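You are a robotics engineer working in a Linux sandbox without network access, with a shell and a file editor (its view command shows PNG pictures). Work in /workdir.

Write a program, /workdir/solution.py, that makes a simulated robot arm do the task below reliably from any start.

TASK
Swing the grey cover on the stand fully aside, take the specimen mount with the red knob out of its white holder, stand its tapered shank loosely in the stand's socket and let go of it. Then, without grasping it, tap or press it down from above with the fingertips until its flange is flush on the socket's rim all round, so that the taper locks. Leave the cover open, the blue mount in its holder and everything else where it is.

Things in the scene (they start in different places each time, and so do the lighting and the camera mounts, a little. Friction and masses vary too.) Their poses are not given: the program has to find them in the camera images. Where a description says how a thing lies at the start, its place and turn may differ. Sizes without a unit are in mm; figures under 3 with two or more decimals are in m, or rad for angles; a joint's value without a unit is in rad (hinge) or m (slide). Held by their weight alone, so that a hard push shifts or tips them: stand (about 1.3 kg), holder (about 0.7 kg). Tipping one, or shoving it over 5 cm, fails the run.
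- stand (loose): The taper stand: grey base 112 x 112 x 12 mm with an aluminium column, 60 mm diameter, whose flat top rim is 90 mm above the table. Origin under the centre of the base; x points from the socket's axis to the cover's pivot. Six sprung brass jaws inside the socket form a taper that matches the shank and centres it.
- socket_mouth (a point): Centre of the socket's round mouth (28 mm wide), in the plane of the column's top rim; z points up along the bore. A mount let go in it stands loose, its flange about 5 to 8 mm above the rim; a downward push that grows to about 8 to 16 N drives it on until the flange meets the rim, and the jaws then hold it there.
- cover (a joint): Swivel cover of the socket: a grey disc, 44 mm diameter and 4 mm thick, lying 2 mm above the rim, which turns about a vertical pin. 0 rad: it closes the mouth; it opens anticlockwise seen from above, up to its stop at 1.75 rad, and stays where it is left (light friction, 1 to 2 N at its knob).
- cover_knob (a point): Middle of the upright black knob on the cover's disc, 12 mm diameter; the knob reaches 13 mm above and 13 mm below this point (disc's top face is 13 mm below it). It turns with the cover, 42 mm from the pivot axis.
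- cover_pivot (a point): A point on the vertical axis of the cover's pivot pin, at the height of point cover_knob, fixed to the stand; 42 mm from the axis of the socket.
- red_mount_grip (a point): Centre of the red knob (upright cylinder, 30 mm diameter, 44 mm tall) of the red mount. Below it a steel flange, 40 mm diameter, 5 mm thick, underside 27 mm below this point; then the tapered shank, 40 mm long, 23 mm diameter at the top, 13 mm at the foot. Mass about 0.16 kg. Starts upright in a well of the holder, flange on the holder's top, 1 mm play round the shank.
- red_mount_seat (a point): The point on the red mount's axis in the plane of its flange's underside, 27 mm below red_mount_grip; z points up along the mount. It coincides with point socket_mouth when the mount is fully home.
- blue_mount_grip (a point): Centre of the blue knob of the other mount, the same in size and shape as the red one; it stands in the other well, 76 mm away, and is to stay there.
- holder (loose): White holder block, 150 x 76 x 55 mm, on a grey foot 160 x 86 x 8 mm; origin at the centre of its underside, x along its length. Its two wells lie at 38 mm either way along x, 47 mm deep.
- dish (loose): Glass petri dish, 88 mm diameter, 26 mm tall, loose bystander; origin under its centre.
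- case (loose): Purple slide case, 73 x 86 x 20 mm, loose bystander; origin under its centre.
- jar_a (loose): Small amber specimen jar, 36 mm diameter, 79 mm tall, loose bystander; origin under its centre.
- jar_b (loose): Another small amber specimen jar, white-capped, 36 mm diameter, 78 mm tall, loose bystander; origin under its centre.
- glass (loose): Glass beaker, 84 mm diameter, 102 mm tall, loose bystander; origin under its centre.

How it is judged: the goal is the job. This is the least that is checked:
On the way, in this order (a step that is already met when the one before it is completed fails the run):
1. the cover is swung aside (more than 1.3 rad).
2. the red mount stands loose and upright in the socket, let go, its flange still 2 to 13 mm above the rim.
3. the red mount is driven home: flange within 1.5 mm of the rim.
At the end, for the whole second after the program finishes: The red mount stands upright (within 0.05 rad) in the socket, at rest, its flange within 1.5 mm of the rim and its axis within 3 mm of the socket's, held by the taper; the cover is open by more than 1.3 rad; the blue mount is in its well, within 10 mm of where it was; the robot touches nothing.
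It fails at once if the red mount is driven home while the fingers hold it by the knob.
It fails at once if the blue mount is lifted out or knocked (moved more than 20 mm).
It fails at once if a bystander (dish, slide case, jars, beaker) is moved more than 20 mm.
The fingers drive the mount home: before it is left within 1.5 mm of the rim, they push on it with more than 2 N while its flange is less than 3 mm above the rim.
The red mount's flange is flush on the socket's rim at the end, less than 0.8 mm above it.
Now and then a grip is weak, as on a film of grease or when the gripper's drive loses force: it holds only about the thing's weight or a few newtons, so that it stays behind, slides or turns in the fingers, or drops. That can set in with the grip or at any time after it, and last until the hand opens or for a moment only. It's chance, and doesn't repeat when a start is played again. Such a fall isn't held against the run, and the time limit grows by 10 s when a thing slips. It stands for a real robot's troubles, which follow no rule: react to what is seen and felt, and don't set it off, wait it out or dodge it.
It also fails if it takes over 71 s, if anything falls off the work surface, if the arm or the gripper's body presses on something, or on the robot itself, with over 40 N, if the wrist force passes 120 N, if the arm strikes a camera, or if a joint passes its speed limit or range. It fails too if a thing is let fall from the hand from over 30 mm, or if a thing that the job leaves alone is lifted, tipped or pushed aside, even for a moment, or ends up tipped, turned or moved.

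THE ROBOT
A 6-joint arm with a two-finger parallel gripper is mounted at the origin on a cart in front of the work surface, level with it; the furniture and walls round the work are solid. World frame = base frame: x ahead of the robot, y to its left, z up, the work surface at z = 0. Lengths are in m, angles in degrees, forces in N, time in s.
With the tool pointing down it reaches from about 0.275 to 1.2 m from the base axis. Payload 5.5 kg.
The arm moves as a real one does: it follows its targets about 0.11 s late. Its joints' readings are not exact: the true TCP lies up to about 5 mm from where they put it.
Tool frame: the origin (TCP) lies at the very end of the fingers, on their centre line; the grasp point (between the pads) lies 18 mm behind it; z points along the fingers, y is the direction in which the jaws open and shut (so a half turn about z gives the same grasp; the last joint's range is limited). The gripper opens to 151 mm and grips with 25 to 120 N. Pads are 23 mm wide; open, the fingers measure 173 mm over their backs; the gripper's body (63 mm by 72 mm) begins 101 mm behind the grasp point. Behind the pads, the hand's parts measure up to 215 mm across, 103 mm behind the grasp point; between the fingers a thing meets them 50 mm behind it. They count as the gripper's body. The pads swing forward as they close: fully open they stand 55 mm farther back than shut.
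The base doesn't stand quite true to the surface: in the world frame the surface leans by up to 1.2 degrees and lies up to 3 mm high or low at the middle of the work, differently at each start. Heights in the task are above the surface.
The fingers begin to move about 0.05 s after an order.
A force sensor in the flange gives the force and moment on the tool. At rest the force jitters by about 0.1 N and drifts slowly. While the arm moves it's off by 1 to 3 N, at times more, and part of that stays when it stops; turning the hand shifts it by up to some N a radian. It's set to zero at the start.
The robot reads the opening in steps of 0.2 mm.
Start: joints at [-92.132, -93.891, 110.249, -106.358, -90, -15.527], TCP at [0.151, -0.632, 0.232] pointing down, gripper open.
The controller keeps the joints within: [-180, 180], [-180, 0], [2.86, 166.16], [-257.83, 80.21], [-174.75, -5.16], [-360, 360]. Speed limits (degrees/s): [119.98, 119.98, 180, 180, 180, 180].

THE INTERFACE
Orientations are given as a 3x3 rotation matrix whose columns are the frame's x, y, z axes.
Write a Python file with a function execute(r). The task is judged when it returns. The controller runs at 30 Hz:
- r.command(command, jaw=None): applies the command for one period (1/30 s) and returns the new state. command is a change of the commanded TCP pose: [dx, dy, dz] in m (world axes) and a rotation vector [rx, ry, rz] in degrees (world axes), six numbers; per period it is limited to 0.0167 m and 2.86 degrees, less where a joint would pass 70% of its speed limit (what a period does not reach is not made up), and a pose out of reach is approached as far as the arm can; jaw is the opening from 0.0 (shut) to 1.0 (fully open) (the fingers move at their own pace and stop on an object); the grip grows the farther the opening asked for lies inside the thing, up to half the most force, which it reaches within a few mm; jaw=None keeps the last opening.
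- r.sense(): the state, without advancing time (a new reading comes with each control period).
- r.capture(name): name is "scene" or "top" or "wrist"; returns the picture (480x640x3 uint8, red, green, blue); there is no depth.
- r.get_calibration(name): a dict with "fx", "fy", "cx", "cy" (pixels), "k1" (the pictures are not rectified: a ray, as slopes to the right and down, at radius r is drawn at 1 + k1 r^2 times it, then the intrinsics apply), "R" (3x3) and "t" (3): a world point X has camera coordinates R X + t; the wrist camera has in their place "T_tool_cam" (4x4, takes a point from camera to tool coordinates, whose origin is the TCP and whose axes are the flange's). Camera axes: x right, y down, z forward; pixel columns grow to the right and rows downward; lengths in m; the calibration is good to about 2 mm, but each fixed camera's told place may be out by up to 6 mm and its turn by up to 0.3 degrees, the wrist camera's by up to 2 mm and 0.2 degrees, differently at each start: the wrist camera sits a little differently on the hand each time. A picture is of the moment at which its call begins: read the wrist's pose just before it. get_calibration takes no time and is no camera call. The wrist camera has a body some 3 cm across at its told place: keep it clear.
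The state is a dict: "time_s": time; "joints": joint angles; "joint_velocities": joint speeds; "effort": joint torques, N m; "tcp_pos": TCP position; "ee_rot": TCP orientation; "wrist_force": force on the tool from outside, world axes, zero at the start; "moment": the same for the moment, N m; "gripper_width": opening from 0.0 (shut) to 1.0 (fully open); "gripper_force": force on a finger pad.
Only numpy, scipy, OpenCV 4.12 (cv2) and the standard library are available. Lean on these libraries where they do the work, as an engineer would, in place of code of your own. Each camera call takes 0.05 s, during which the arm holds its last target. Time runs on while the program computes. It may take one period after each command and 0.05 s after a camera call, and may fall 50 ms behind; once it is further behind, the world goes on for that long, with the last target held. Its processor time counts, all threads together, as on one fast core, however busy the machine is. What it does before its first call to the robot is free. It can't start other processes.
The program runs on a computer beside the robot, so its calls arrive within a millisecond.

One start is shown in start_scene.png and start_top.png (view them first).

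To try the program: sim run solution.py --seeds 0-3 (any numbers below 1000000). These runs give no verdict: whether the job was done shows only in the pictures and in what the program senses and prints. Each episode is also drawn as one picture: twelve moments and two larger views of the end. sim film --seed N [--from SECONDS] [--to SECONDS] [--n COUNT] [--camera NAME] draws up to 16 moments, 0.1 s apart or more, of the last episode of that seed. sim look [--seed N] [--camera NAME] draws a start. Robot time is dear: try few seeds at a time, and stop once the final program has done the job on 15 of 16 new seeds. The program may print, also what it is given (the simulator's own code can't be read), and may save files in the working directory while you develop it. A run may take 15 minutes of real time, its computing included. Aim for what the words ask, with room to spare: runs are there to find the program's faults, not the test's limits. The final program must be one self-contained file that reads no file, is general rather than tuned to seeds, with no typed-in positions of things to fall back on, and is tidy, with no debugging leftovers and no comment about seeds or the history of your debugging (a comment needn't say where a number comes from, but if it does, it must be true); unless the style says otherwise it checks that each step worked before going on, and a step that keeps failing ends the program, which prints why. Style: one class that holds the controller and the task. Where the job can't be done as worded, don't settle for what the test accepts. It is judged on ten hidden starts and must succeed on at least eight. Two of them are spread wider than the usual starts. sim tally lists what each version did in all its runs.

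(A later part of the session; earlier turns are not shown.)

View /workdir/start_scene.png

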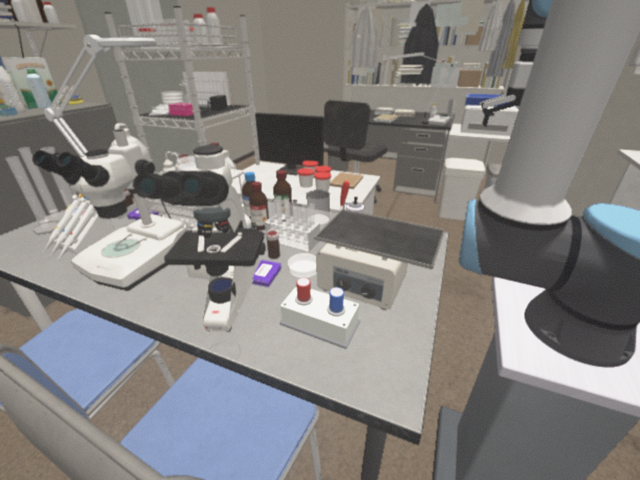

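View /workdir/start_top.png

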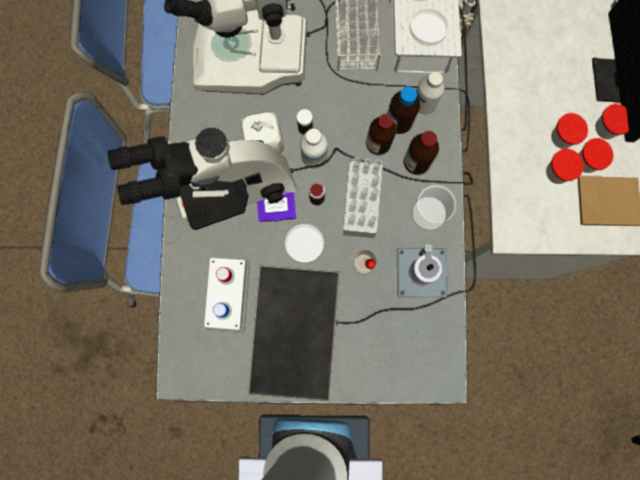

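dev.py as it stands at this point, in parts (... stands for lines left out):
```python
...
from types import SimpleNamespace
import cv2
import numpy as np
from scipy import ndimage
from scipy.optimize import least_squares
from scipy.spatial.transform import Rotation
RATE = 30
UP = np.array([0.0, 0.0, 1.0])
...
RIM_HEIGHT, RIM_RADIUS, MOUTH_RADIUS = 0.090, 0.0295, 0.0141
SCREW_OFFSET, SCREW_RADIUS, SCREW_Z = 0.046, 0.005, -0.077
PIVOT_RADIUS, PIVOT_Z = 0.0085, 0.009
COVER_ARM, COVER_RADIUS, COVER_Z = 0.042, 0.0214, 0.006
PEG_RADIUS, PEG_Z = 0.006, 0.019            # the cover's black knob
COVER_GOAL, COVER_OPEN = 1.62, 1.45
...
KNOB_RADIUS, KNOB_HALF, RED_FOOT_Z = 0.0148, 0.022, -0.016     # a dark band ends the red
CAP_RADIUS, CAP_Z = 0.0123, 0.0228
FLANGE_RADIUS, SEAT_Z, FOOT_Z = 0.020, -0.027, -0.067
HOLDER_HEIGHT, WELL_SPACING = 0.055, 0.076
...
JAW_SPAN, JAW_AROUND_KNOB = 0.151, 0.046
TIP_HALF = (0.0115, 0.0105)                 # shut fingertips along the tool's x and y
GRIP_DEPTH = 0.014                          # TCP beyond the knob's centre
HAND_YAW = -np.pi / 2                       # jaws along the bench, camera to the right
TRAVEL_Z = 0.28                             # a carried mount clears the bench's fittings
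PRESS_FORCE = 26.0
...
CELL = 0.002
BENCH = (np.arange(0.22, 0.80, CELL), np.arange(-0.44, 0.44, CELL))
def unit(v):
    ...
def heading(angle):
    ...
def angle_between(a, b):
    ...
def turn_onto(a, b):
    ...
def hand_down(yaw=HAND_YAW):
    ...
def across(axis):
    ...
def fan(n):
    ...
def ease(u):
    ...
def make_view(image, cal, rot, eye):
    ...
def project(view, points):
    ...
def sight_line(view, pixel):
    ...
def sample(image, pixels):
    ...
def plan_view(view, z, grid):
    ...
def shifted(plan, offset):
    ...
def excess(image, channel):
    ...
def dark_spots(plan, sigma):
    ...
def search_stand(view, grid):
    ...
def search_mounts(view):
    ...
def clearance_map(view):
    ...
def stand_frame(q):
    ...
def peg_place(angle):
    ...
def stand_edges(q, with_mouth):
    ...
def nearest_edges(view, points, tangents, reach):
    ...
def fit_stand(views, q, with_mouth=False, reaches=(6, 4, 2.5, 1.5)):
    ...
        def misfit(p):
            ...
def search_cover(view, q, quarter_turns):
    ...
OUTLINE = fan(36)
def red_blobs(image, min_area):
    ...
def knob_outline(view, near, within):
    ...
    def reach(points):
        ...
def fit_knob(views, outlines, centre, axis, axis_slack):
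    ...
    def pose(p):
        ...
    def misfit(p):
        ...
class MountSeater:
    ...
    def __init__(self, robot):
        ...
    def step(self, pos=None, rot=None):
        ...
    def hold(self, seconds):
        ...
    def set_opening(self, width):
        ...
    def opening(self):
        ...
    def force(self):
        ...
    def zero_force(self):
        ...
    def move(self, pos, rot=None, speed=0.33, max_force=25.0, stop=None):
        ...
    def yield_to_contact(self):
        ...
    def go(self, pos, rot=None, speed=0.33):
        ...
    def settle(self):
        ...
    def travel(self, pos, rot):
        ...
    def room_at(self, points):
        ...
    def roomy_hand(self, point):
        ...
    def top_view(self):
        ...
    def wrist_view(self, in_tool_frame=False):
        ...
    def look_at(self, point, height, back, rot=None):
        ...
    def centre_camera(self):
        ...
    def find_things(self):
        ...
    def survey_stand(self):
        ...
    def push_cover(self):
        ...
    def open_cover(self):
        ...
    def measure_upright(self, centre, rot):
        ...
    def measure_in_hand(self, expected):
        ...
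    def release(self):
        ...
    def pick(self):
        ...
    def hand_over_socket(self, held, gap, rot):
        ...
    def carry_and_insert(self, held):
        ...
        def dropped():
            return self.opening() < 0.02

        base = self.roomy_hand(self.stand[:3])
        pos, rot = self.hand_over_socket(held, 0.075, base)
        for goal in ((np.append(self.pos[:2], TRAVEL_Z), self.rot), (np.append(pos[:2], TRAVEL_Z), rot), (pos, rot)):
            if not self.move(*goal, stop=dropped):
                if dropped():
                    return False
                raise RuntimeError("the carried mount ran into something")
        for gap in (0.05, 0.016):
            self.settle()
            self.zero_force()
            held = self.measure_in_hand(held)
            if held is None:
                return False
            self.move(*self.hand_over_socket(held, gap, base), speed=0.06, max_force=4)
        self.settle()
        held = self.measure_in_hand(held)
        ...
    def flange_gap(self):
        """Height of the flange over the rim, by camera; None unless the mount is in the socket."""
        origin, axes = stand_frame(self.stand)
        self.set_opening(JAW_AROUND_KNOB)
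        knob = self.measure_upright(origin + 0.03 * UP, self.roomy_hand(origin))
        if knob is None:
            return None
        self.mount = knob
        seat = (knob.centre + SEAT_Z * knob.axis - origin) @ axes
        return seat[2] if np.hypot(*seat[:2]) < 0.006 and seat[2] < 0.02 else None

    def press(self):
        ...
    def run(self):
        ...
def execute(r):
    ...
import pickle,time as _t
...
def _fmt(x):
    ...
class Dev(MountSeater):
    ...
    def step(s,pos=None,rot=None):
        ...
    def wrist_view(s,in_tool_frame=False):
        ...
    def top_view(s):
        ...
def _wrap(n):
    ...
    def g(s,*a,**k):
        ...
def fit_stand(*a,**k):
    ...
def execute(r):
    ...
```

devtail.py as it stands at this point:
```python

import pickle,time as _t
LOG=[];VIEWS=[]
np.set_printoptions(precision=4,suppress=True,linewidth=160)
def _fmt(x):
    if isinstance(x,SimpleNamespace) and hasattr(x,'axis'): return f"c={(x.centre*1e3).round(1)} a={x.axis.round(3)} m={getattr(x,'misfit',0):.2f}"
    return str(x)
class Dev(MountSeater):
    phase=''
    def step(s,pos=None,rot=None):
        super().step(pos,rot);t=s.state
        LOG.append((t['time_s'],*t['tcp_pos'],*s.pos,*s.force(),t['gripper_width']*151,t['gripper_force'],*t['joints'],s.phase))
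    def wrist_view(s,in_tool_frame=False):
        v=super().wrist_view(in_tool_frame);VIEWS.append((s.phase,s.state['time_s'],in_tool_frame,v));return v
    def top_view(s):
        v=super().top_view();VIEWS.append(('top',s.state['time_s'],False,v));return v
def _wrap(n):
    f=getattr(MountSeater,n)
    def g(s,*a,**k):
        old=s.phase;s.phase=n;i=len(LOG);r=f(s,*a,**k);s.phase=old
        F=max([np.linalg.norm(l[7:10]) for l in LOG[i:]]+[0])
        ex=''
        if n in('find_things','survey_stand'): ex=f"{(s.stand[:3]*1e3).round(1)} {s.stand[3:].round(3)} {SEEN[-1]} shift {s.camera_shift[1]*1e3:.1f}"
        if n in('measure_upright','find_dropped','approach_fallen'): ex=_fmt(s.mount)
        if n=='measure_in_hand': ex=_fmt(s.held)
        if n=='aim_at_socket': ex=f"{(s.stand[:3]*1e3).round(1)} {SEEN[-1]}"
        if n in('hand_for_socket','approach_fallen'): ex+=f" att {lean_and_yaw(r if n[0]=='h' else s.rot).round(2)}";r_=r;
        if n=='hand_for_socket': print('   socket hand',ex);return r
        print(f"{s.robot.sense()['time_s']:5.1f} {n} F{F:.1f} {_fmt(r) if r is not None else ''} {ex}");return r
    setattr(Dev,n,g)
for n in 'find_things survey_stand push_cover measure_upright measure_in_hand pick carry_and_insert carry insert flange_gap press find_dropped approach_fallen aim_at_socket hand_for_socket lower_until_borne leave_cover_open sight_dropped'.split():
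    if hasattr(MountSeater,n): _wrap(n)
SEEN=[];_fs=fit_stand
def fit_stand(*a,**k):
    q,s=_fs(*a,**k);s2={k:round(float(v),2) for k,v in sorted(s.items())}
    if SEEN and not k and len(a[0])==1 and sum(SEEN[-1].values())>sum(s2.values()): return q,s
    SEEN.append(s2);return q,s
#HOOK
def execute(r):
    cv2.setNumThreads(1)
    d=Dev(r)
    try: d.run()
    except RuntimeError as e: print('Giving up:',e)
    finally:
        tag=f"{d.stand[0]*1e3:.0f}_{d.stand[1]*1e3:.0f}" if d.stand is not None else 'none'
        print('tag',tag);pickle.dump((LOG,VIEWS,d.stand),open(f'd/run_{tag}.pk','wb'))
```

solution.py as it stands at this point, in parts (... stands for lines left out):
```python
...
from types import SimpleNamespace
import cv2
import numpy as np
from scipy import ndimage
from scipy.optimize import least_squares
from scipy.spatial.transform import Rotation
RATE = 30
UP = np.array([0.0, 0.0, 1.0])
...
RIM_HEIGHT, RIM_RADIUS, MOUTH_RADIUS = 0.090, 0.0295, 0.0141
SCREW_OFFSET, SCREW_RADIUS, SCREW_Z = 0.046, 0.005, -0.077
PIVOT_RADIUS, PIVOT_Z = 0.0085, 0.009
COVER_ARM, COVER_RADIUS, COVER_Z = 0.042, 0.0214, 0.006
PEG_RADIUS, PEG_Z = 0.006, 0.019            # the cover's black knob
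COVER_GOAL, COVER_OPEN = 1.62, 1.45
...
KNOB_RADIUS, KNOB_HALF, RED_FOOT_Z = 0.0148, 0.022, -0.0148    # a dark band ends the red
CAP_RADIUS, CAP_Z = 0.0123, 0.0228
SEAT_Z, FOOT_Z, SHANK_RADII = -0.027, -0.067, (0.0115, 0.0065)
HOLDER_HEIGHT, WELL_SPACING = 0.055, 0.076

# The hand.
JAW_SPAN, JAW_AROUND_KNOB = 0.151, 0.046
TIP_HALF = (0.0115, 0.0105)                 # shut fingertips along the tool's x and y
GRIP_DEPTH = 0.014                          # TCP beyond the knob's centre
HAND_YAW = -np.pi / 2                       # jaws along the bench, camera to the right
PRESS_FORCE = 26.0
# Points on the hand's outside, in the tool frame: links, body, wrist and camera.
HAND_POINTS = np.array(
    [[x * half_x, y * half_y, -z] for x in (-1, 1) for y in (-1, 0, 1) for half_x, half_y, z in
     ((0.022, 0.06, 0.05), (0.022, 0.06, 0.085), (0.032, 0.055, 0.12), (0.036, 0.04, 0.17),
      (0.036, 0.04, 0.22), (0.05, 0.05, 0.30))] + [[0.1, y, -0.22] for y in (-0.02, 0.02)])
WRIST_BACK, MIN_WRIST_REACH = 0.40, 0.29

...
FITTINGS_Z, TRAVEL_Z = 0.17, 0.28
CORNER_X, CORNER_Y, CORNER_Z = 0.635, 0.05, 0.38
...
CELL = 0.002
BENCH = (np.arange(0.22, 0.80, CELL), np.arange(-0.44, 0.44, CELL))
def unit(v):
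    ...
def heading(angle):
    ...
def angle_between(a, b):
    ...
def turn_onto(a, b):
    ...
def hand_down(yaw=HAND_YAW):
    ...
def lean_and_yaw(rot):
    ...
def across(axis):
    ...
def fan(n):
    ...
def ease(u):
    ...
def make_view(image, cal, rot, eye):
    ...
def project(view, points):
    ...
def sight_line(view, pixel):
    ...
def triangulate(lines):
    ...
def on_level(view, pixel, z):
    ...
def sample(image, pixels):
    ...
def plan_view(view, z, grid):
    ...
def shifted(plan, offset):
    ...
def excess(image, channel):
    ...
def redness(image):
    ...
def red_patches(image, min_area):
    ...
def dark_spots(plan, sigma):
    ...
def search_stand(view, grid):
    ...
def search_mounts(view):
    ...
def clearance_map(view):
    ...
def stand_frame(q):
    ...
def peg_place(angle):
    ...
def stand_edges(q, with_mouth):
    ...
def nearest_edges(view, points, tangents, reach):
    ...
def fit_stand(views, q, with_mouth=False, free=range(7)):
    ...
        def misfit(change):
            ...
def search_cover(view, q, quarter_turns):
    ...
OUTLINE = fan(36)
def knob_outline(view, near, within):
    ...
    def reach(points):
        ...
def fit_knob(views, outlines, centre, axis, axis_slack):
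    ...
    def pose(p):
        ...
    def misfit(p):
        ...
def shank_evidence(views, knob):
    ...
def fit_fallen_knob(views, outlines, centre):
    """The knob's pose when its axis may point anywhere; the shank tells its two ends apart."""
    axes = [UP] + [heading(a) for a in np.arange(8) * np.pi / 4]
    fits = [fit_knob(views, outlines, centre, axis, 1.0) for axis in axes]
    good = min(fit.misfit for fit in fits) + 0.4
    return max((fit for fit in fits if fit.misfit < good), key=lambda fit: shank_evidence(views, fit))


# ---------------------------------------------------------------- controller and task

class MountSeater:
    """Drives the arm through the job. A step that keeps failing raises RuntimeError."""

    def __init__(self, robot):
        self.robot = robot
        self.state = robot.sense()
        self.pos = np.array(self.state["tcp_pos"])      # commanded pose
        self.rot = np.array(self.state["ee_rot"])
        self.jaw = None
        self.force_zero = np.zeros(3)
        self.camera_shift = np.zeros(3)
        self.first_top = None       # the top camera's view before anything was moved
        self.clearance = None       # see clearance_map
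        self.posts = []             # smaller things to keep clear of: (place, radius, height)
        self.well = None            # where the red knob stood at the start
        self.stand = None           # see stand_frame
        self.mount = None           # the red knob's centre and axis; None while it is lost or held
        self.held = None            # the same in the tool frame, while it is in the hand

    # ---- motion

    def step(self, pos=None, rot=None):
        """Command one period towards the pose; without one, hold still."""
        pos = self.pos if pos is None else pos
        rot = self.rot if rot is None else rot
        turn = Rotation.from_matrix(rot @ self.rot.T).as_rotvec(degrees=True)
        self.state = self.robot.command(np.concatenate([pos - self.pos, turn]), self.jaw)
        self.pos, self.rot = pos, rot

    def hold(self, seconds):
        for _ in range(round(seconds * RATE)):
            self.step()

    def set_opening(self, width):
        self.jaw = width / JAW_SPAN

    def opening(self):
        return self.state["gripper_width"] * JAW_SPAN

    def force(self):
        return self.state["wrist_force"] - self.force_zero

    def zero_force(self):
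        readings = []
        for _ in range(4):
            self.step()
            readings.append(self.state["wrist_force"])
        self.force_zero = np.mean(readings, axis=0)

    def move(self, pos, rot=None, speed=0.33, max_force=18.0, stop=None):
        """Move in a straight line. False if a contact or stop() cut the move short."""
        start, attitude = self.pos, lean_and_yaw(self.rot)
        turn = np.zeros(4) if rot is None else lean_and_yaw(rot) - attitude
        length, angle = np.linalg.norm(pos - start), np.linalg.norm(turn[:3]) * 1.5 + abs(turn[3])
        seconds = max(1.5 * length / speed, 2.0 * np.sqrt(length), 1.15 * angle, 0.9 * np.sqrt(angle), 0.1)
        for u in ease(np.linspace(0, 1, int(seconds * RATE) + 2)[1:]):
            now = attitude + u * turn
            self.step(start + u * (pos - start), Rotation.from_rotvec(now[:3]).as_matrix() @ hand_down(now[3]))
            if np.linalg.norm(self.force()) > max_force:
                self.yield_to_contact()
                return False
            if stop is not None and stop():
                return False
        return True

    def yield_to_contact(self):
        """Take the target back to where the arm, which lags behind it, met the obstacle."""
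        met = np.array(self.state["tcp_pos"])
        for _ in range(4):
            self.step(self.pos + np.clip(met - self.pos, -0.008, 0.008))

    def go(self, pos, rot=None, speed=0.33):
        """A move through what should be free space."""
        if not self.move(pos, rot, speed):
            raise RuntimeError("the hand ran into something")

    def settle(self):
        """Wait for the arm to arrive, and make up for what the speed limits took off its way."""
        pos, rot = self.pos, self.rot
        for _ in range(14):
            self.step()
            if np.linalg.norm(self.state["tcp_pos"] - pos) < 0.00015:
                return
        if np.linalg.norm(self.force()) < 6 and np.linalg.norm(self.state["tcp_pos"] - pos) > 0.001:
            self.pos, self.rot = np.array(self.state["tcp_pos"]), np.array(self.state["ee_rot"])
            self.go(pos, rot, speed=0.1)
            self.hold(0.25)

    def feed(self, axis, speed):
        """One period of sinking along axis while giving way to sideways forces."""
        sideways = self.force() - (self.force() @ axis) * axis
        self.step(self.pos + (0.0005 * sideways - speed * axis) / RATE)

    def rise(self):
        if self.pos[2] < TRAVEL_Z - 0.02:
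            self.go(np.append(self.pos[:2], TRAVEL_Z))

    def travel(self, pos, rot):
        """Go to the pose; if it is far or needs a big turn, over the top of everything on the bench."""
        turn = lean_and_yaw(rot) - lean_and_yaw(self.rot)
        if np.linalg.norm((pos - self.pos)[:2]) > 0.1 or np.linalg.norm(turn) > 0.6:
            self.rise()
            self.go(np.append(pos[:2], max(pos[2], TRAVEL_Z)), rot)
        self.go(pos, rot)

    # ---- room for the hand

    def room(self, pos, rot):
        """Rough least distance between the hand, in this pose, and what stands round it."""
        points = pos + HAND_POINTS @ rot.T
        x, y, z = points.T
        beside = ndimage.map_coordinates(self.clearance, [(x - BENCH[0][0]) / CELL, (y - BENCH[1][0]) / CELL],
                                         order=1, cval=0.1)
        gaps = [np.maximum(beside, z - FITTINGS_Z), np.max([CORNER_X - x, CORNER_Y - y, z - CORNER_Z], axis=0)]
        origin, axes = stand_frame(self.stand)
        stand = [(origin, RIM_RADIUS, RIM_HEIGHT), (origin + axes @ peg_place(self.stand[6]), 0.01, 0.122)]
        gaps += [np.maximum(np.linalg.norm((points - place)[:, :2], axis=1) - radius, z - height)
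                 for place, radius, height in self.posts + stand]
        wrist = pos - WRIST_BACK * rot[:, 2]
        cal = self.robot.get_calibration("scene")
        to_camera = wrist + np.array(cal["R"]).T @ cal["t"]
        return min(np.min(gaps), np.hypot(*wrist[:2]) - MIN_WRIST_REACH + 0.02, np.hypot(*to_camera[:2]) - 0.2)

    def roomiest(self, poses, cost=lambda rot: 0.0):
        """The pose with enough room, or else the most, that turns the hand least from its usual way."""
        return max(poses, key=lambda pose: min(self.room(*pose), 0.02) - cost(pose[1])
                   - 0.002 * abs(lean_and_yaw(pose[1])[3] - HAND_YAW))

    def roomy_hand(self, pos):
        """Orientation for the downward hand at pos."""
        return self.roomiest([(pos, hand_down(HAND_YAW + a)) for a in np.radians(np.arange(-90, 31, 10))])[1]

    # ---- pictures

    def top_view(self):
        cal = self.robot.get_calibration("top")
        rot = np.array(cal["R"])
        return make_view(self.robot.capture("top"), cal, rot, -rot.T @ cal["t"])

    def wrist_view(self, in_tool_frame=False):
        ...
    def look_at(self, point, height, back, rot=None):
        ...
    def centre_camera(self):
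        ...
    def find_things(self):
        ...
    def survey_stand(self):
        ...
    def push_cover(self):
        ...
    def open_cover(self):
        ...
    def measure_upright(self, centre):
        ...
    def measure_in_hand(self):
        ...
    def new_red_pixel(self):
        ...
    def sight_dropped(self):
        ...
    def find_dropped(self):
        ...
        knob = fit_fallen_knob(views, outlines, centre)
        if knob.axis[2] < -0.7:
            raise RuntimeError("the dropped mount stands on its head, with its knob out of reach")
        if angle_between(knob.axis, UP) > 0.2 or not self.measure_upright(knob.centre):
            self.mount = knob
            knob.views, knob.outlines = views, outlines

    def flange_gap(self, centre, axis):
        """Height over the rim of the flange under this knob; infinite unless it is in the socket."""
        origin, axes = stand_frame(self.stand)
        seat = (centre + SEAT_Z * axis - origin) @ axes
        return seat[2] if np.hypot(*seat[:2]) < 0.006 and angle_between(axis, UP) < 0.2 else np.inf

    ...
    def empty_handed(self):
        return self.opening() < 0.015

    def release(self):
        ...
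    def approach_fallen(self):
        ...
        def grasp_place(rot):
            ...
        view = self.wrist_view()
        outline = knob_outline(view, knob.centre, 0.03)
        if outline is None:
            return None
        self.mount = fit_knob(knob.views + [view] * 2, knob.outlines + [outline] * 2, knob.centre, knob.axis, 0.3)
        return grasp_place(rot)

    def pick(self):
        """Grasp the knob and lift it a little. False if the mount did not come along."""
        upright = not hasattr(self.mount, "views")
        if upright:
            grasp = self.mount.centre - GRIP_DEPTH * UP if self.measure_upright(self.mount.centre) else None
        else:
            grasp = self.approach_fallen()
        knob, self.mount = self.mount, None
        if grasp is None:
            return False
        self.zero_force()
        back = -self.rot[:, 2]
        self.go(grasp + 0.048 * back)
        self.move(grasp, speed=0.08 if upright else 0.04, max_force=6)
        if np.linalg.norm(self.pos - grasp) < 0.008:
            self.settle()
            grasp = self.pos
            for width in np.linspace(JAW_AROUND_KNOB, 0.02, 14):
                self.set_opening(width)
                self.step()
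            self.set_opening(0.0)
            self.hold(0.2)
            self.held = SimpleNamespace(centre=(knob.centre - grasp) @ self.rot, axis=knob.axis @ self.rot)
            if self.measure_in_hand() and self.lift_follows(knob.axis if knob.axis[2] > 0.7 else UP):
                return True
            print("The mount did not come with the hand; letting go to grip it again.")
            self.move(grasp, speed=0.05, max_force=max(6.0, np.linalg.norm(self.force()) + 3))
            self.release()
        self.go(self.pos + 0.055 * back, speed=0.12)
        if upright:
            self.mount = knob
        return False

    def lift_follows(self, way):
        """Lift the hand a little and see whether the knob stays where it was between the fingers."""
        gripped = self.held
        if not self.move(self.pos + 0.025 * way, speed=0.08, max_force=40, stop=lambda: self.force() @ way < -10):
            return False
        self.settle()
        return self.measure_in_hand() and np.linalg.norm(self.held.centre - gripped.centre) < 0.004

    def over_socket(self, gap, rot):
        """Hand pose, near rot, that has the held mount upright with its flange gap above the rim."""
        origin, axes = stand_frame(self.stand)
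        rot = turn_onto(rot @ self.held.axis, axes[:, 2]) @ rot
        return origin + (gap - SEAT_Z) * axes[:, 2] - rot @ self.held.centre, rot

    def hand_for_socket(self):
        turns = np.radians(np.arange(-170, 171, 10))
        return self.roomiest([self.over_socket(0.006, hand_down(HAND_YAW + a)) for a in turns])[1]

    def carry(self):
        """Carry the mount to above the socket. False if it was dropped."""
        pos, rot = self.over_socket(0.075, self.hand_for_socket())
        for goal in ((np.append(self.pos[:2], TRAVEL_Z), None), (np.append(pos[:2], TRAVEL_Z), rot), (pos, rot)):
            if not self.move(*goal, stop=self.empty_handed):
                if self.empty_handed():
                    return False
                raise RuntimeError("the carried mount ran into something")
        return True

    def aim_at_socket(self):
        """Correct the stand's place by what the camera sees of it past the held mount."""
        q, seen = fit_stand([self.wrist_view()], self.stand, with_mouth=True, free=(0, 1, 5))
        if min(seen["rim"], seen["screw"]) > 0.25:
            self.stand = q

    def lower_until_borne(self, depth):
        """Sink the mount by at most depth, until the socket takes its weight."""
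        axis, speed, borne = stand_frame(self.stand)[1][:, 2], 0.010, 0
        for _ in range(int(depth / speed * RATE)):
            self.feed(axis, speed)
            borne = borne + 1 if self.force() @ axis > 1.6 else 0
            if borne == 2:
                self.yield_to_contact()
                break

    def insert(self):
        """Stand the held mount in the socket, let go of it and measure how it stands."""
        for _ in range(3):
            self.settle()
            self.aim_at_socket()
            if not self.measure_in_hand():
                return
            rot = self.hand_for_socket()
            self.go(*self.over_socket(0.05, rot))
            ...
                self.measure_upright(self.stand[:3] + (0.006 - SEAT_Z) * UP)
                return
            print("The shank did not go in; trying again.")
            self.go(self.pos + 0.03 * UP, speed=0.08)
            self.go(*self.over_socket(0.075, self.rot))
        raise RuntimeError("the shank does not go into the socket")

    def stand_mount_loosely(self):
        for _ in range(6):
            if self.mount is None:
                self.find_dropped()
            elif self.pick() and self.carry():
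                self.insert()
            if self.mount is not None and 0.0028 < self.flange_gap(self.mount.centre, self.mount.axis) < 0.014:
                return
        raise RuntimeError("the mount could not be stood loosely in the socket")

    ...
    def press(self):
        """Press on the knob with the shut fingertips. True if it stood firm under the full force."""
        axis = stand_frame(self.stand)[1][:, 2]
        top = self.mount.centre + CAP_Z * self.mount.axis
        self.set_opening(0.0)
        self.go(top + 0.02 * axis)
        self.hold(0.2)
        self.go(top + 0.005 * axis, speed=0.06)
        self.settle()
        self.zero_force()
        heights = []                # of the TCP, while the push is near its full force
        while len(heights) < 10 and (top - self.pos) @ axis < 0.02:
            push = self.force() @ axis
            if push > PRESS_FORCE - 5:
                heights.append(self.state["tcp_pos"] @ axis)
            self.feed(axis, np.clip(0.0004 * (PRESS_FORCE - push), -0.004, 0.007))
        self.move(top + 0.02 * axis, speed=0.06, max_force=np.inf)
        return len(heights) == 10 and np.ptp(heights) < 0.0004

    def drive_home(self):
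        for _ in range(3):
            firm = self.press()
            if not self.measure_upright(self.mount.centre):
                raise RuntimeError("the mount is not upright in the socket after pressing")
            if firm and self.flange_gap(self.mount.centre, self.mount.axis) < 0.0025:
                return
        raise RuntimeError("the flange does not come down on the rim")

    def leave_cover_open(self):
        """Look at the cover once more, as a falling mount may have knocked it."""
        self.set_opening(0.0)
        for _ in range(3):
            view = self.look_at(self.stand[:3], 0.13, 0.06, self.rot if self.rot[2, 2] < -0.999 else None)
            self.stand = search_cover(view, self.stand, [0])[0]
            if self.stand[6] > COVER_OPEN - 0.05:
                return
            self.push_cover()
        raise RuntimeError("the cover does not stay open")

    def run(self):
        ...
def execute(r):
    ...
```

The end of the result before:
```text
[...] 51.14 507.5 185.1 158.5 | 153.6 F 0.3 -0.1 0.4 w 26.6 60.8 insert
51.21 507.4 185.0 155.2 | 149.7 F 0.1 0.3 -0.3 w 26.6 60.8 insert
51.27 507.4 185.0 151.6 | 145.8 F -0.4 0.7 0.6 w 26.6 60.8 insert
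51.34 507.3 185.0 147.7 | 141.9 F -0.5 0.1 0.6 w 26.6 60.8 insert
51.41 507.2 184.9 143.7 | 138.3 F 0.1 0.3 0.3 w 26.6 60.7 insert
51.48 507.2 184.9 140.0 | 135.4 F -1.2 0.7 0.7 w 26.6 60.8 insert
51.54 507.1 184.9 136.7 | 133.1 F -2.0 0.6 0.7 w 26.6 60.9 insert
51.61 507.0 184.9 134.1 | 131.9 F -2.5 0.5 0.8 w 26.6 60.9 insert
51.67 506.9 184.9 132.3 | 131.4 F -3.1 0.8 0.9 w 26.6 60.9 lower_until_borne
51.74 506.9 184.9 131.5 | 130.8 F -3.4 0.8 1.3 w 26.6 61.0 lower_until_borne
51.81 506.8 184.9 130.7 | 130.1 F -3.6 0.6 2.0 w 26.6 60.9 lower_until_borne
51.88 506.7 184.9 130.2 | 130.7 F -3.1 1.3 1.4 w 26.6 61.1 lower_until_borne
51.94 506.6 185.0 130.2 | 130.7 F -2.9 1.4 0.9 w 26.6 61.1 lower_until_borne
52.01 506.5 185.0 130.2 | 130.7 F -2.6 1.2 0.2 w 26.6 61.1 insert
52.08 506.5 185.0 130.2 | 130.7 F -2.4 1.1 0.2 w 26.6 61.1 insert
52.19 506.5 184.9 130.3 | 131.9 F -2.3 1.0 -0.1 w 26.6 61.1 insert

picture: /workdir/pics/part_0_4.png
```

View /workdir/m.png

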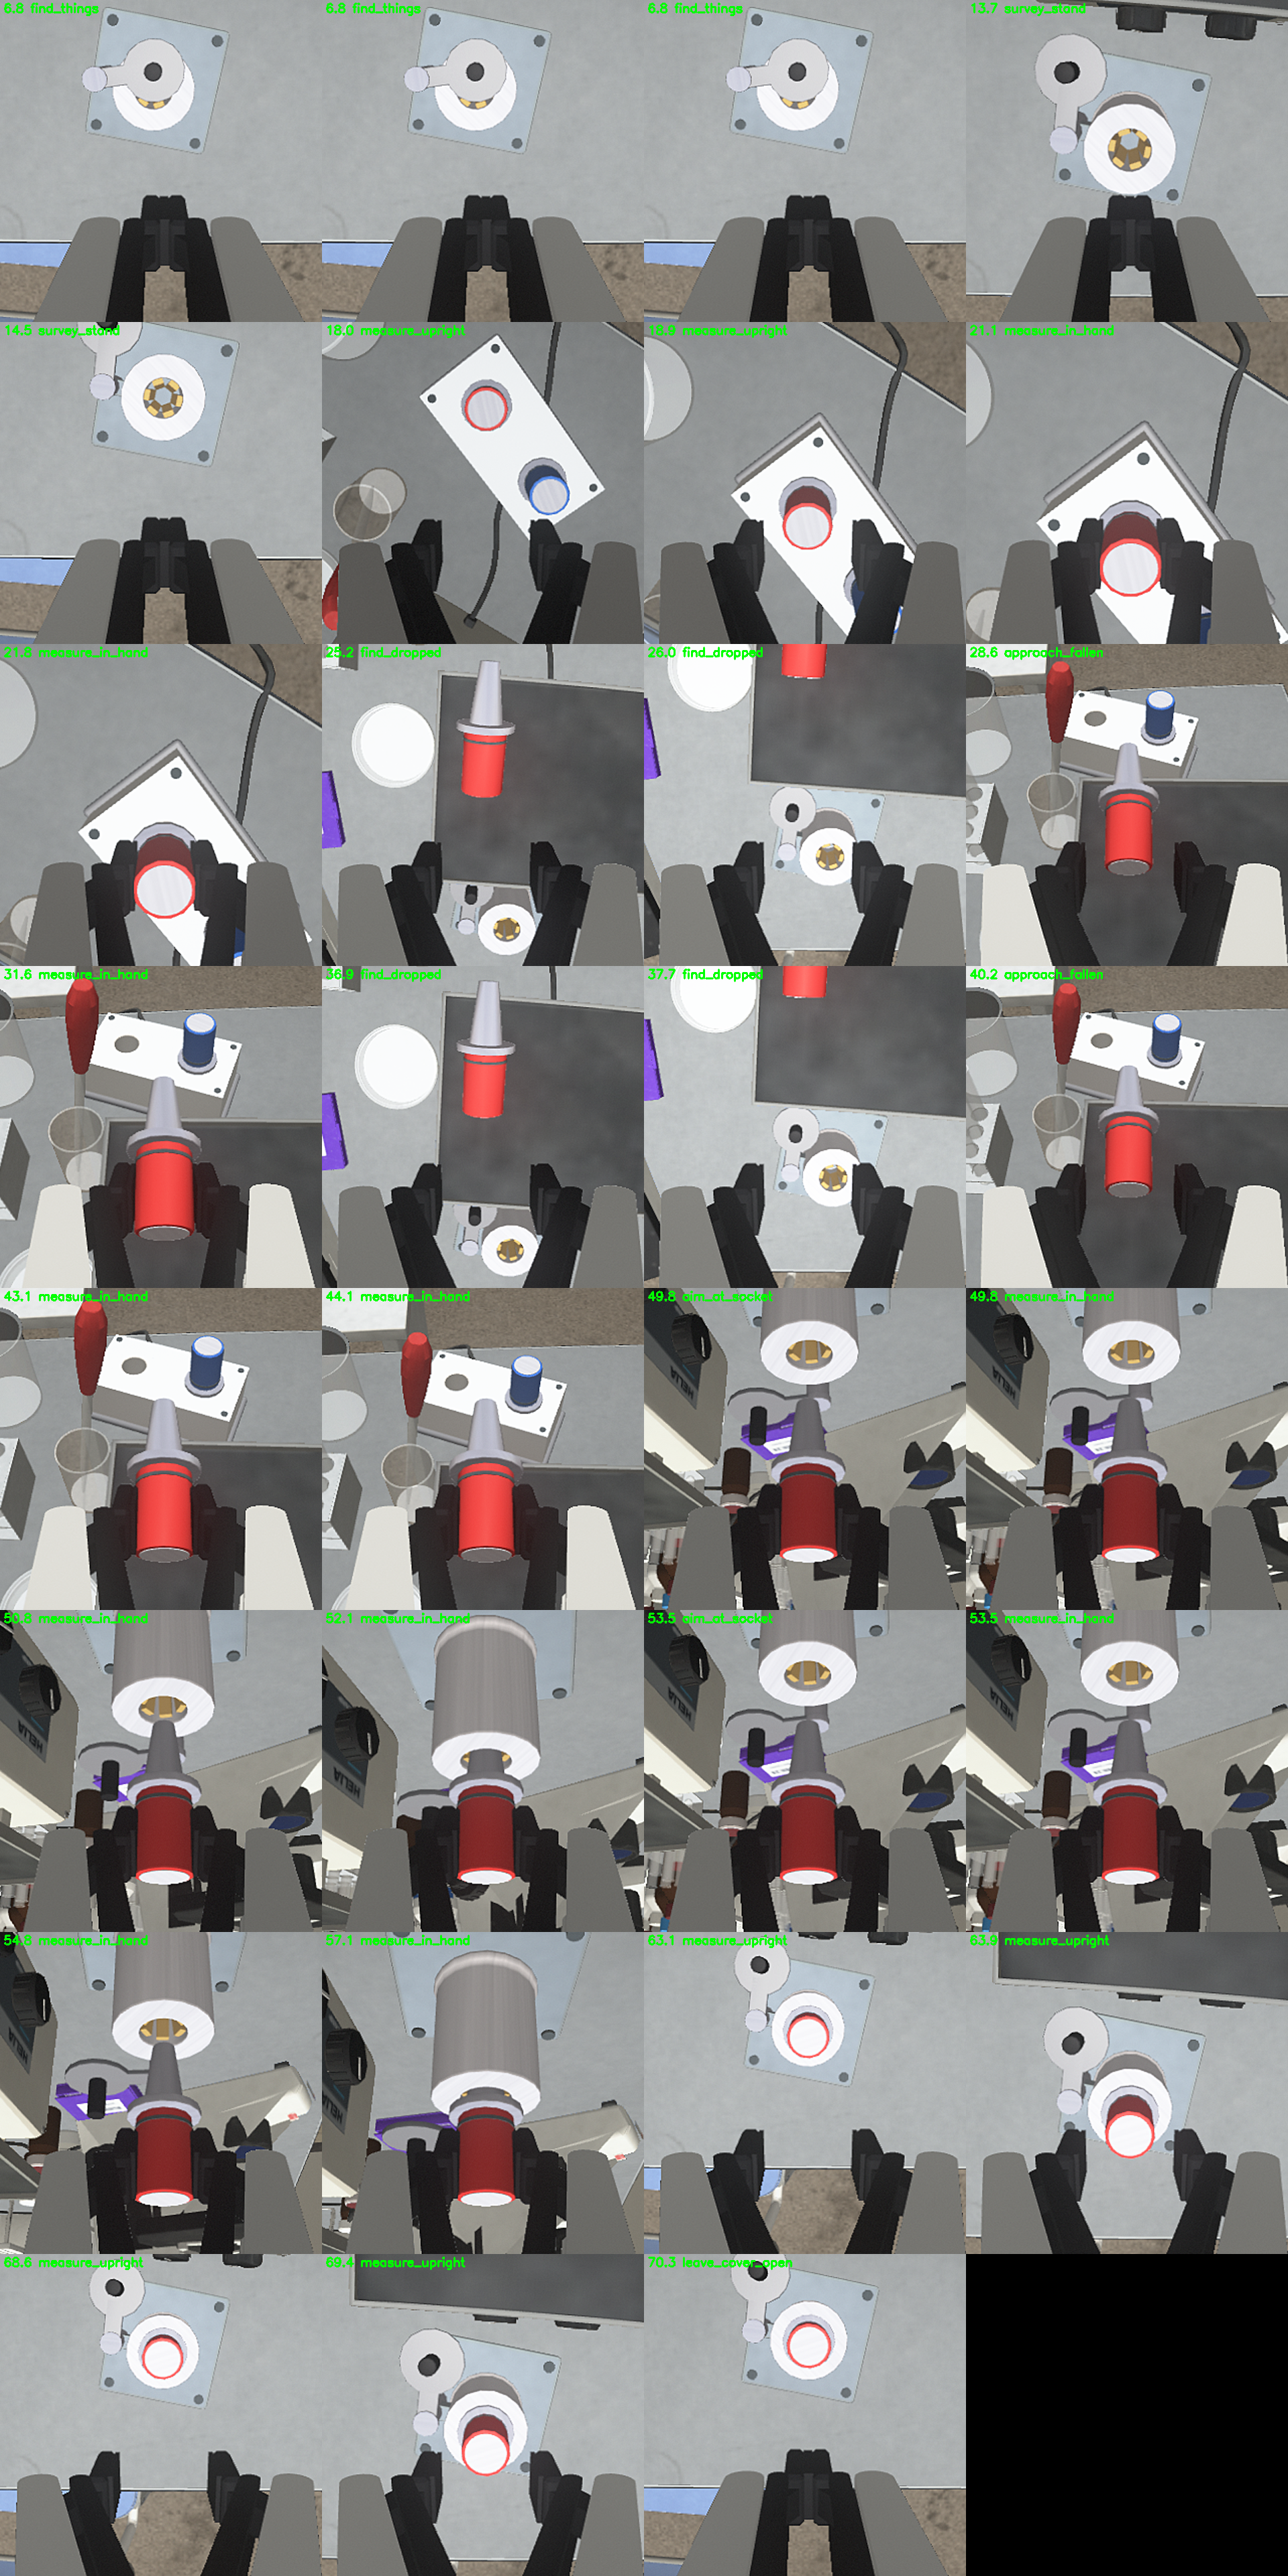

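```bash
cd /workdir; python3 - <<'E'
import pickle
from solution import *
np.set_printoptions(precision=1,suppress=True,linewidth=150)
L,V,q=pickle.load(open('d/run_502_186.pk','rb'));V=[v[3] for v in V if v[0]!='top']
c=np.array([.5249,.0007,.1853])
vs=[V[i] for i in(9,10,11)];O=[knob_outline(v,c,.03) for v in vs]
k=fit_knob(vs,O,c,np.array([0,1.,0]),1);print(k)
ring=fan(48)@across(k.axis);body=np.vstack([k.centre+KNOB_RADIUS*ring+z*k.axis for z in(RED_FOOT_Z,KNOB_HALF)])
for v,o in zip(vs,O):
    print(((project(v,body)@OUTLINE.T).max(0)-o[0])[::2],o[1] is not None)
    x,y=project(v,c).astype(int);print(redness(v.image)[max(y-42,0):y+40,x].round())
print([round(shank_evidence(vs[:2],SimpleNamespace(centre=k.centre,axis=s*k.axis)),1) for s in(1,-1)])
E
```

```text
namespace(centre=array([0.5, 0. , 0.2]), axis=array([ 0.1,  1. , -0.1]), misfit=np.float64(0.6724898440801198))
[-0.5 -0.   0.6  0.6  0.5  0.6  0.9  1.1  1.1  0.4  1.2  1.9  2.2  3.   3.8  1.7  0.9  0.1] False
[-21. -21. -21. -19. -20. -20. -26.   3.   6. -21. -25. -26. -21. -22. -26. -28.  46. 172. 159. 155. 156. 158. 156.  21. -33.  24. 150. 156. 154.
 154. 152. 154. 152. 152. 153. 150. 151. 152. 152. 153. 151. 150. 152. 154. 152. 153. 153. 156. 152. 154. 152. 156. 154. 156. 155. 155. 154. 156.
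 156. 156. 155. 156. 156. 156. 159. 156. 160. 158. 158. 158. 160. 158. 158. 159. 160. 160. 161. 166.  98. -14.   2.   3.]
[ 0.3  0.5  0.9  0.6 -0.2 -0.5 -0.   0.3  0.4  0.3  0.5  0.6  0.5  0.3  0.1  0.6  0.7  0.5] False
[158. 163. 144. 144. 147. 145. 148. 146. 139. -38. -28.  31. 141. 144. 144. 142. 142. 141. 142. 140. 141. 140. 139. 138. 138. 137. 139. 140. 136.
 138. 136. 138. 139. 139. 137. 140. 140. 140. 138. 139. 140. 142. 139. 141. 137. 140. 141. 142. 139. 140. 142. 142. 143. 142. 142. 141. 144. 144.
 146. 141. 141. 141. 143. 142. 144. 143. 144. 147. 142. 144. 142. 150. 149.  57.  -9.   1.   5.]
[ 0.   0.9  0.6  0.3  1.4  1.3  0.1  0.4  0.2 -0.1 -0.3 -0.2 -0.  -0.   0.   0.1  0.2  0.3] False
[ 56. 167. 165. 160. 164. 172. 103.  -8. -29.  75. 173. 166. 162. 164. 165. 165. 162. 165. 165. 162. 160. 164. 163. 162. 164. 164. 162. 165. 166.
 163. 164. 163. 166. 165. 164. 164. 162. 162. 166. 165. 165. 164. 164. 165. 162. 166. 163. 163. 163. 168. 164. 167. 164. 167. 164. 164. 163. 162.
 164. 164. 164. 161. 163. 168. 167. 107.  27.  11.   3.   6.   5.   8.   7.   7.   5.   6.   5.   7.   6.   6.   7.   4.]
[np.float32(12.6), np.float32(2.1)]
```

```bash
cd /workdir; cat > p3.py <<'E'
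s=open('solution.py').read()
def rep(a,b):
    global s
    assert s.count(a)==1,(s.count(a),a)
    s=s.replace(a,b)
def between(a,b,new):
    global s
    i=s.index(a);j=s.index(b,i);s=s[:i]+new+s[j:]
rep("if np.linalg.norm(self.force()) < 6 and","if np.linalg.norm(self.force()) < 10 and")
between("    def feed(","    def rise",'''    def feed(self, axis, speed, give):
        """One period of sinking along axis while giving way to sideways forces (give in m/s per N)."""
        sideways = self.force() - (self.force() @ axis) * axis
        self.step(self.pos + (give * sideways - speed * axis) / RATE)

''')
rep("-0.004, 0.007))","-0.004, 0.007), 0.0005)")
between("    def roomiest(","    # ---- pictures",'''    def roomiest(self, poses, cost=lambda rot: 0.0):
        """Of the poses with enough room, or else the most, the one that turns the hand least."""
        yaw = lean_and_yaw(self.rot)[3]
        return max(poses, key=lambda pose: min(self.room(*pose), 0.02) - cost(pose[1])
                   - 0.002 * abs(lean_and_yaw(pose[1])[3] - yaw))

    def roomy_hand(self, pos):
        """Orientation for the downward hand at pos."""
        return self.roomiest([(pos, hand_down(yaw)) for yaw in HAND_YAWS])[1]

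''')
rep("PRESS_FORCE = 26.0\n","PRESS_FORCE, FIRM_GRIP = 26.0, 25.0\n")
rep("GRIP_DEPTH = 0.014 ","GRIP_DEPTH = 0.014 ")
rep("PRESS_FORCE, FIRM_GRIP","HAND_YAWS = HAND_YAW + np.radians(np.arange(-165, 166, 15))\nPRESS_FORCE, FIRM_GRIP")
rep("""        return self.opening() < 0.015
""","""        return self.opening() < 0.02

    def weak_grip(self):
        return self.empty_handed() or self.state["gripper_force"] < FIRM_GRIP

    def grip(self):
        \"\"\"Close on the knob, again if the grip feels weak. False if it does not get firm.\"\"\"
        for _ in range(3):
            for width in np.linspace(JAW_AROUND_KNOB, 0.02, 14):
                self.set_opening(width)
                self.step()
            self.set_opening(0.0)
            self.hold(0.2)
            if not self.weak_grip():
                return True
            self.release()
        return False
""")
between("    def pick(self","    def aim_at_socket",'''    def pick(self):
        """Grasp the knob and lift the mount to travel height. False if it did not come along."""
        upright = not hasattr(self.mount, "views")
        if upright:
            grasp = self.mount.centre - GRIP_DEPTH * UP if self.measure_upright(self.mount.centre) else None
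        else:
            grasp = self.approach_fallen()
        knob, self.mount = self.mount, None
        if grasp is None:
            return False
        self.zero_force()
        back = -self.rot[:, 2]
        self.go(grasp + 0.048 * back)
        self.move(grasp, speed=0.08 if upright else 0.05, max_force=6)
        self.settle()
        if np.linalg.norm(self.pos - grasp) < 0.008 and self.grip():
            self.held = SimpleNamespace(centre=(knob.centre - self.pos) @ self.rot, axis=knob.axis @ self.rot)
            if self.measure_in_hand():
                rested = self.held_in_world()
                way = knob.axis if knob.axis[2] > 0.7 and not upright else UP
                if self.lift(way):
                    return True
                print("The mount slips; setting it down to grip it again.")
                self.set_down(rested, way)
            self.release()
        self.go(self.pos + 0.055 * back, speed=0.12)
        if upright:
            self.mount = knob
        return False

    def lift(self, way):
        """Lift the mount free, then to travel height. False as soon as it is felt or seen to slip."""
        def stop():
            return self.weak_grip() or self.force() @ way < -10

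        gripped, free = self.held, self.pos + 0.03 * way
        for pos, speed in ((free, 0.1), (np.append(free[:2], TRAVEL_Z), 0.3)):
            if not (self.move(pos, speed=speed, stop=stop) and self.measure_in_hand()):
                return False
            if np.linalg.norm(self.held.centre - gripped.centre) > 0.004:
                return False
        return True

    def held_in_world(self):
        pos, rot = self.state["tcp_pos"], self.state["ee_rot"]
        return SimpleNamespace(centre=pos + rot @ self.held.centre, axis=rot @ self.held.axis)

    def hand_for(self, centre, axis, rot):
        """The hand's pose, near rot, that gives the held knob this centre and axis."""
        rot = turn_onto(rot @ self.held.axis, axis) @ rot
        return centre - rot @ self.held.centre, rot

    def set_down(self, rested, way):
        """Take a slipping mount back to the pose in which it rested, as long as it is in the hand."""
        for height, speed in ((0.05, 0.3), (0.002, 0.08)):
            if self.measure_in_hand() and (self.held_in_world().centre - rested.centre) @ way > height:
                pos, rot = self.hand_for(rested.centre + height * way, rested.axis, self.rot)
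                if angle_between(rot[:, 2], self.rot[:, 2]) > 0.2:      # it has swung: just lower it
                    pos, rot = self.pos + rested.centre + height * way - self.held_in_world().centre, None
                self.move(pos, rot, speed=speed, max_force=7, stop=self.empty_handed)
                self.hold(0.15)

    def over_socket(self, gap, rot):
        """The hand's pose, near rot, that has the held mount upright with its flange gap above the rim."""
        origin, axes = stand_frame(self.stand)
        return self.hand_for(origin + (gap - SEAT_Z) * axes[:, 2], axes[:, 2], rot)

    def hand_for_socket(self):
        return self.roomiest([self.over_socket(0.006, hand_down(yaw)) for yaw in HAND_YAWS])[1]

    def carry(self):
        """Carry the mount to above the socket. False if it was dropped."""
        pos, rot = self.over_socket(0.075, self.hand_for_socket())
        for goal in (np.append(pos[:2], TRAVEL_Z), pos):
            if not self.move(goal, rot, stop=self.empty_handed):
                if self.empty_handed():
                    return False
                raise RuntimeError("the carried mount ran into something")
        return True

''')
between("    def lower_until_borne","    def stand_mount_loosely",'''    def lower_until_borne(self, lowest):
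        """Sink the mount, letting the taper centre it, until the socket takes its weight."""
        axis, borne = stand_frame(self.stand)[1][:, 2], 0
        for _ in range(4 * RATE):
            push = self.force() @ axis
            sideways = np.linalg.norm(self.force() - push * axis)
            borne = borne + 1 if push > 1.6 + 0.6 * max(sideways - 1, 0) else 0
            if borne == 2:
                self.yield_to_contact()
            if borne == 2 or (self.pos - lowest) @ axis < 0:
                return
            self.feed(axis, np.interp(sideways, [1.2, 3.0], [0.011, 0.002]), 0.001)

    def insert(self):
        """Stand the held mount in the socket, let go of it and measure how it stands."""
        for _ in range(3):
            self.settle()
            self.aim_at_socket()
            if not self.measure_in_hand():
                return
            rot = self.hand_for_socket()
            self.go(*self.over_socket(0.05, rot))
            self.settle()
            self.zero_force()
            if not self.measure_in_hand():
                return
            self.move(*self.over_socket(0.018, rot), speed=0.06, max_force=3.5)
            self.lower_until_borne(self.over_socket(0.0055, rot)[0])
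            self.hold(0.15)
            if not self.measure_in_hand() or self.flange_gap(self.held_in_world()) < 0.014:
                self.release()
                self.go(self.pos - 0.05 * self.rot[:, 2], speed=0.12)
                self.measure_upright(self.stand[:3] + (0.006 - SEAT_Z) * UP)
                return
            print("The shank did not go in; trying again.")
            self.go(self.pos + 0.03 * UP, speed=0.08)
            self.go(*self.over_socket(0.075, self.rot))
        raise RuntimeError("the shank does not go into the socket")

''')
rep("def flange_gap(self, centre, axis):","def flange_gap(self, knob):")
rep("(centre + SEAT_Z * axis - origin) @ axes","(knob.centre + SEAT_Z * knob.axis - origin) @ axes")
rep("angle_between(axis, UP) < 0.2 else np.inf","angle_between(knob.axis, UP) < 0.2 else np.inf")
s=s.replace("self.flange_gap(self.mount.centre, self.mount.axis)","self.flange_gap(self.mount)")
rep("self.rot if self.rot[2, 2] < -0.999 else None","self.roomy_hand(self.stand[:3] + 0.02 * UP)")
open('solution.py','w').write(s)
E
python3 p3.py; sed -i "s/ sight_dropped'/ sight_dropped lift set_down grip'/" devtail.py; (cat solution.py devtail.py hook_drop.py; echo "WHEN=lambda s:(0.35 if s.stand[1]>0 else 1.55)") > devd.py;  sim run devd.py --seeds 6-7
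```

```text
seed 6: ran (27.31 s, 1.06 s of it while the program computed)
  peaks (forces smoothed over 0.04 s; joint_speed as a share of its limit): {'wrist_N': 8.14, 'joint_speed': 0.47}
  printed:
      6.8 find_things F2.8  [467.3 222.7  97.5] [0.001 0.008 0.028 0.081] {'cover': 0.75, 'pivot': 1.0, 'rim': 0.94, 'screw': 1.0} shift -0.3
     12.7 push_cover F2.6  
     14.4 survey_stand F2.4  [467.2 222.8  96.3] [0.003 0.01  0.029 1.623] {'cover': 0.9, 'mouth': 1.0, 'pivot': 1.0, 'rim': 1.0, 'screw': 0.79} shift -0.3
     18.9 measure_upright F5.1 True c=[ 484.6 -218.6   86.9] a=[ 0.009 -0.007  1.   ] m=0.30
     21.0 grip F14.9 True 
     21.0 measure_in_hand F0.0 True c=[  0.7   0.  -14.9] a=[-0.016 -0.004 -1.   ] m=0.40
     21.5 measure_in_hand F0.0 True c=[  0.4   0.  -14.6] a=[-0.006 -0.003 -1.   ] m=0.32
     22.5 measure_in_hand F0.0 True c=[  0.9   0.  -15.2] a=[-0.016 -0.004 -1.   ] m=0.41
     22.5 lift F7.1 True 
     22.5 pick F14.9 True 
       socket hand  att [ 0.01 -0.    0.   -2.36]
    DROP at [ 0.4819 -0.1433  0.28  ]
     23.2 carry F2.3 False 
    The mount got away; looking for it.
     23.9 sight_dropped F0.3  
     25.9 sight_dropped F4.4  
    Giving up: the dropped mount is nowhere to be seen
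    tag 467_223
seed 7: ran (43.79 s, 0.81 s of it while the program computed)
  peaks (forces smoothed over 0.04 s; joint_speed as a share of its limit): {'wrist_N': 50.27, 'joint_speed': 0.41}
  printed:
      4.3 find_things F2.9  [ 432.5 -252.4   86.8] [ 0.014 -0.008 -0.082  0.263] {'cover': 0.85, 'pivot': 0.83, 'rim': 0.73, 'screw': 1.0} shift 0.7
     10.1 push_cover F2.2  
     11.7 survey_stand F2.9  [ 432.5 -252.1   86.4] [ 0.013 -0.007 -0.083  1.624] {'cover': 0.9, 'mouth': 1.0, 'pivot': 0.96, 'rim': 1.0, 'screw': 0.8} shift 0.7
     16.0 measure_upright F5.0 True c=[534.1 192.5  85.3] a=[-0.016 -0.02   1.   ] m=0.22
     18.1 grip F14.9 True 
     18.2 measure_in_hand F0.0 True c=[  1.2  -0.2 -15.8] a=[ 0.015  0.005 -1.   ] m=0.36
     18.7 measure_in_hand F0.0 True c=[  1.5   0.1 -16.5] a=[ 0.012 -0.008 -1.   ] m=0.35
     19.6 measure_in_hand F0.0 True c=[  1.1   0.  -16.2] a=[ 0.026 -0.002 -1.   ] m=0.30
     19.6 lift F4.8 True 
     19.6 pick F14.9 True 
       socket hand  att [-0.01  0.01  0.   -2.36]
    DROP at [ 0.4406 -0.2168  0.28  ]
     21.5 carry F3.4 False 
    The mount got away; looking for it.
     22.2 sight_dropped F0.7 [355.  313.5] 
     24.4 find_dropped F4.6  c=[ 473.2 -111.6   13.6] a=[0.286 0.95  0.123] m=0.71
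     24.4 flange_gap F0.0 inf 
     26.5 approach_fallen F4.3 [ 0.4728 -0.1107  0.0015] c=[ 472.8 -110.7   15.5] a=[0.298 0.953 0.064] m=1.30 att [ 0.    0.    0.   -1.86]
     29.1 grip F12.0 True 
     29.1 measure_in_hand F0.0 True c=[-7.4  0.2  0.7] a=[-0.99  -0.005 -0.141] m=1.27
     29.7 measure_in_hand F0.0 True c=[-7.2  0.1  0.4] a=[-0.99   0.001 -0.141] m=1.22
     31.0 measure_in_hand F0.0 True c=[-7.1  0.   0.2] a=[-0.99   0.004 -0.138] m=1.22
     31.0 lift F7.1 True 
     31.0 pick F12.0 True 
       socket hand  att [ 1.02 -1.02  0.   -2.36]
     34.7 carry F6.9 True 
     35.0 aim_at_socket F0.0  [ 432.5 -252.1   86.4] {'cover': 0.15, 'mouth': 0.28, 'pivot': 0.71, 'rim': 0.19, 'screw': 0.06}
     35.0 measure_in_hand F0.0 True c=[-7.4  0.   1. ] a=[-0.991  0.007 -0.133] m=1.26
       socket hand  att [ 1.03 -1.02  0.   -2.36]
     35.7 measure_in_hand F0.0 True c=[-7.3  0.   0.9] a=[-0.991  0.007 -0.134] m=1.26
     36.4 lower_until_borne F19.2  
     36.6 measure_in_hand F0.0 True c=[-7.5  0.1  0.9] a=[-0.991  0.005 -0.133] m=1.26
     36.6 flange_gap F0.0 0.042521747304878 
    The shank did not go in; trying again.
     37.5 aim_at_socket F0.0  [ 432.5 -252.1   86.4] {'cover': 0.15, 'mouth': 0.34, 'pivot': 0.62, 'rim': 0.25, 'screw': 0.03}
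     37.6 measure_in_hand F0.0 True c=[-7.2 -0.   0.7] a=[-0.991  0.006 -0.133] m=1.27
       socket hand  att [ 1.03 -1.02  0.   -2.36]
     38.3 measure_in_hand F0.0 True c=[-7.3  0.   0.8] a=[-0.991  0.007 -0.134] m=1.26
     39.0 lower_until_borne F13.2  
     39.1 measure_in_hand F0.0 True c=[-7.5  0.1  0.9] a=[-0.991  0.005 -0.133] m=1.25
     39.1 flange_gap F0.0 0.04263918969302513 
    The shank did not go in; trying again.
     40.1 aim_at_socket F0.0  [ 432.5 -252.1   86.4] {'cover': 0.15, 'mouth': 0.28, 'pivot': 0.62, 'rim': 0.17, 'screw': 0.09}
     40.1 measure_in_hand F0.0 True c=[-7.3  0.   0.8] a=[-0.991  0.006 -0.133] m=1.26
       socket hand  att [ 1.03 -1.02  0.   -2.36]
     40.9 measure_in_hand F0.0 True c=[-7.2 -0.   0.6] a=[-0.991  0.009 -0.135] m=1.26
     41.5 lower_until_borne F18.7  
     41.7 measure_in_hand F0.0 True c=[-7.6  0.1  1.1] a=[-0.991  0.007 -0.134] m=1.25
     41.7 flange_gap F0.0 0.04257925537353104 
    The shank did not go in; trying again.
    Giving up: the shank does not go into the socket
    tag 432_-252
seed 6 drawn, picture: /workdir/pics/film_11_6.png
seed 7 drawn, picture: /workdir/pics/film_11_7.png
2 run
```

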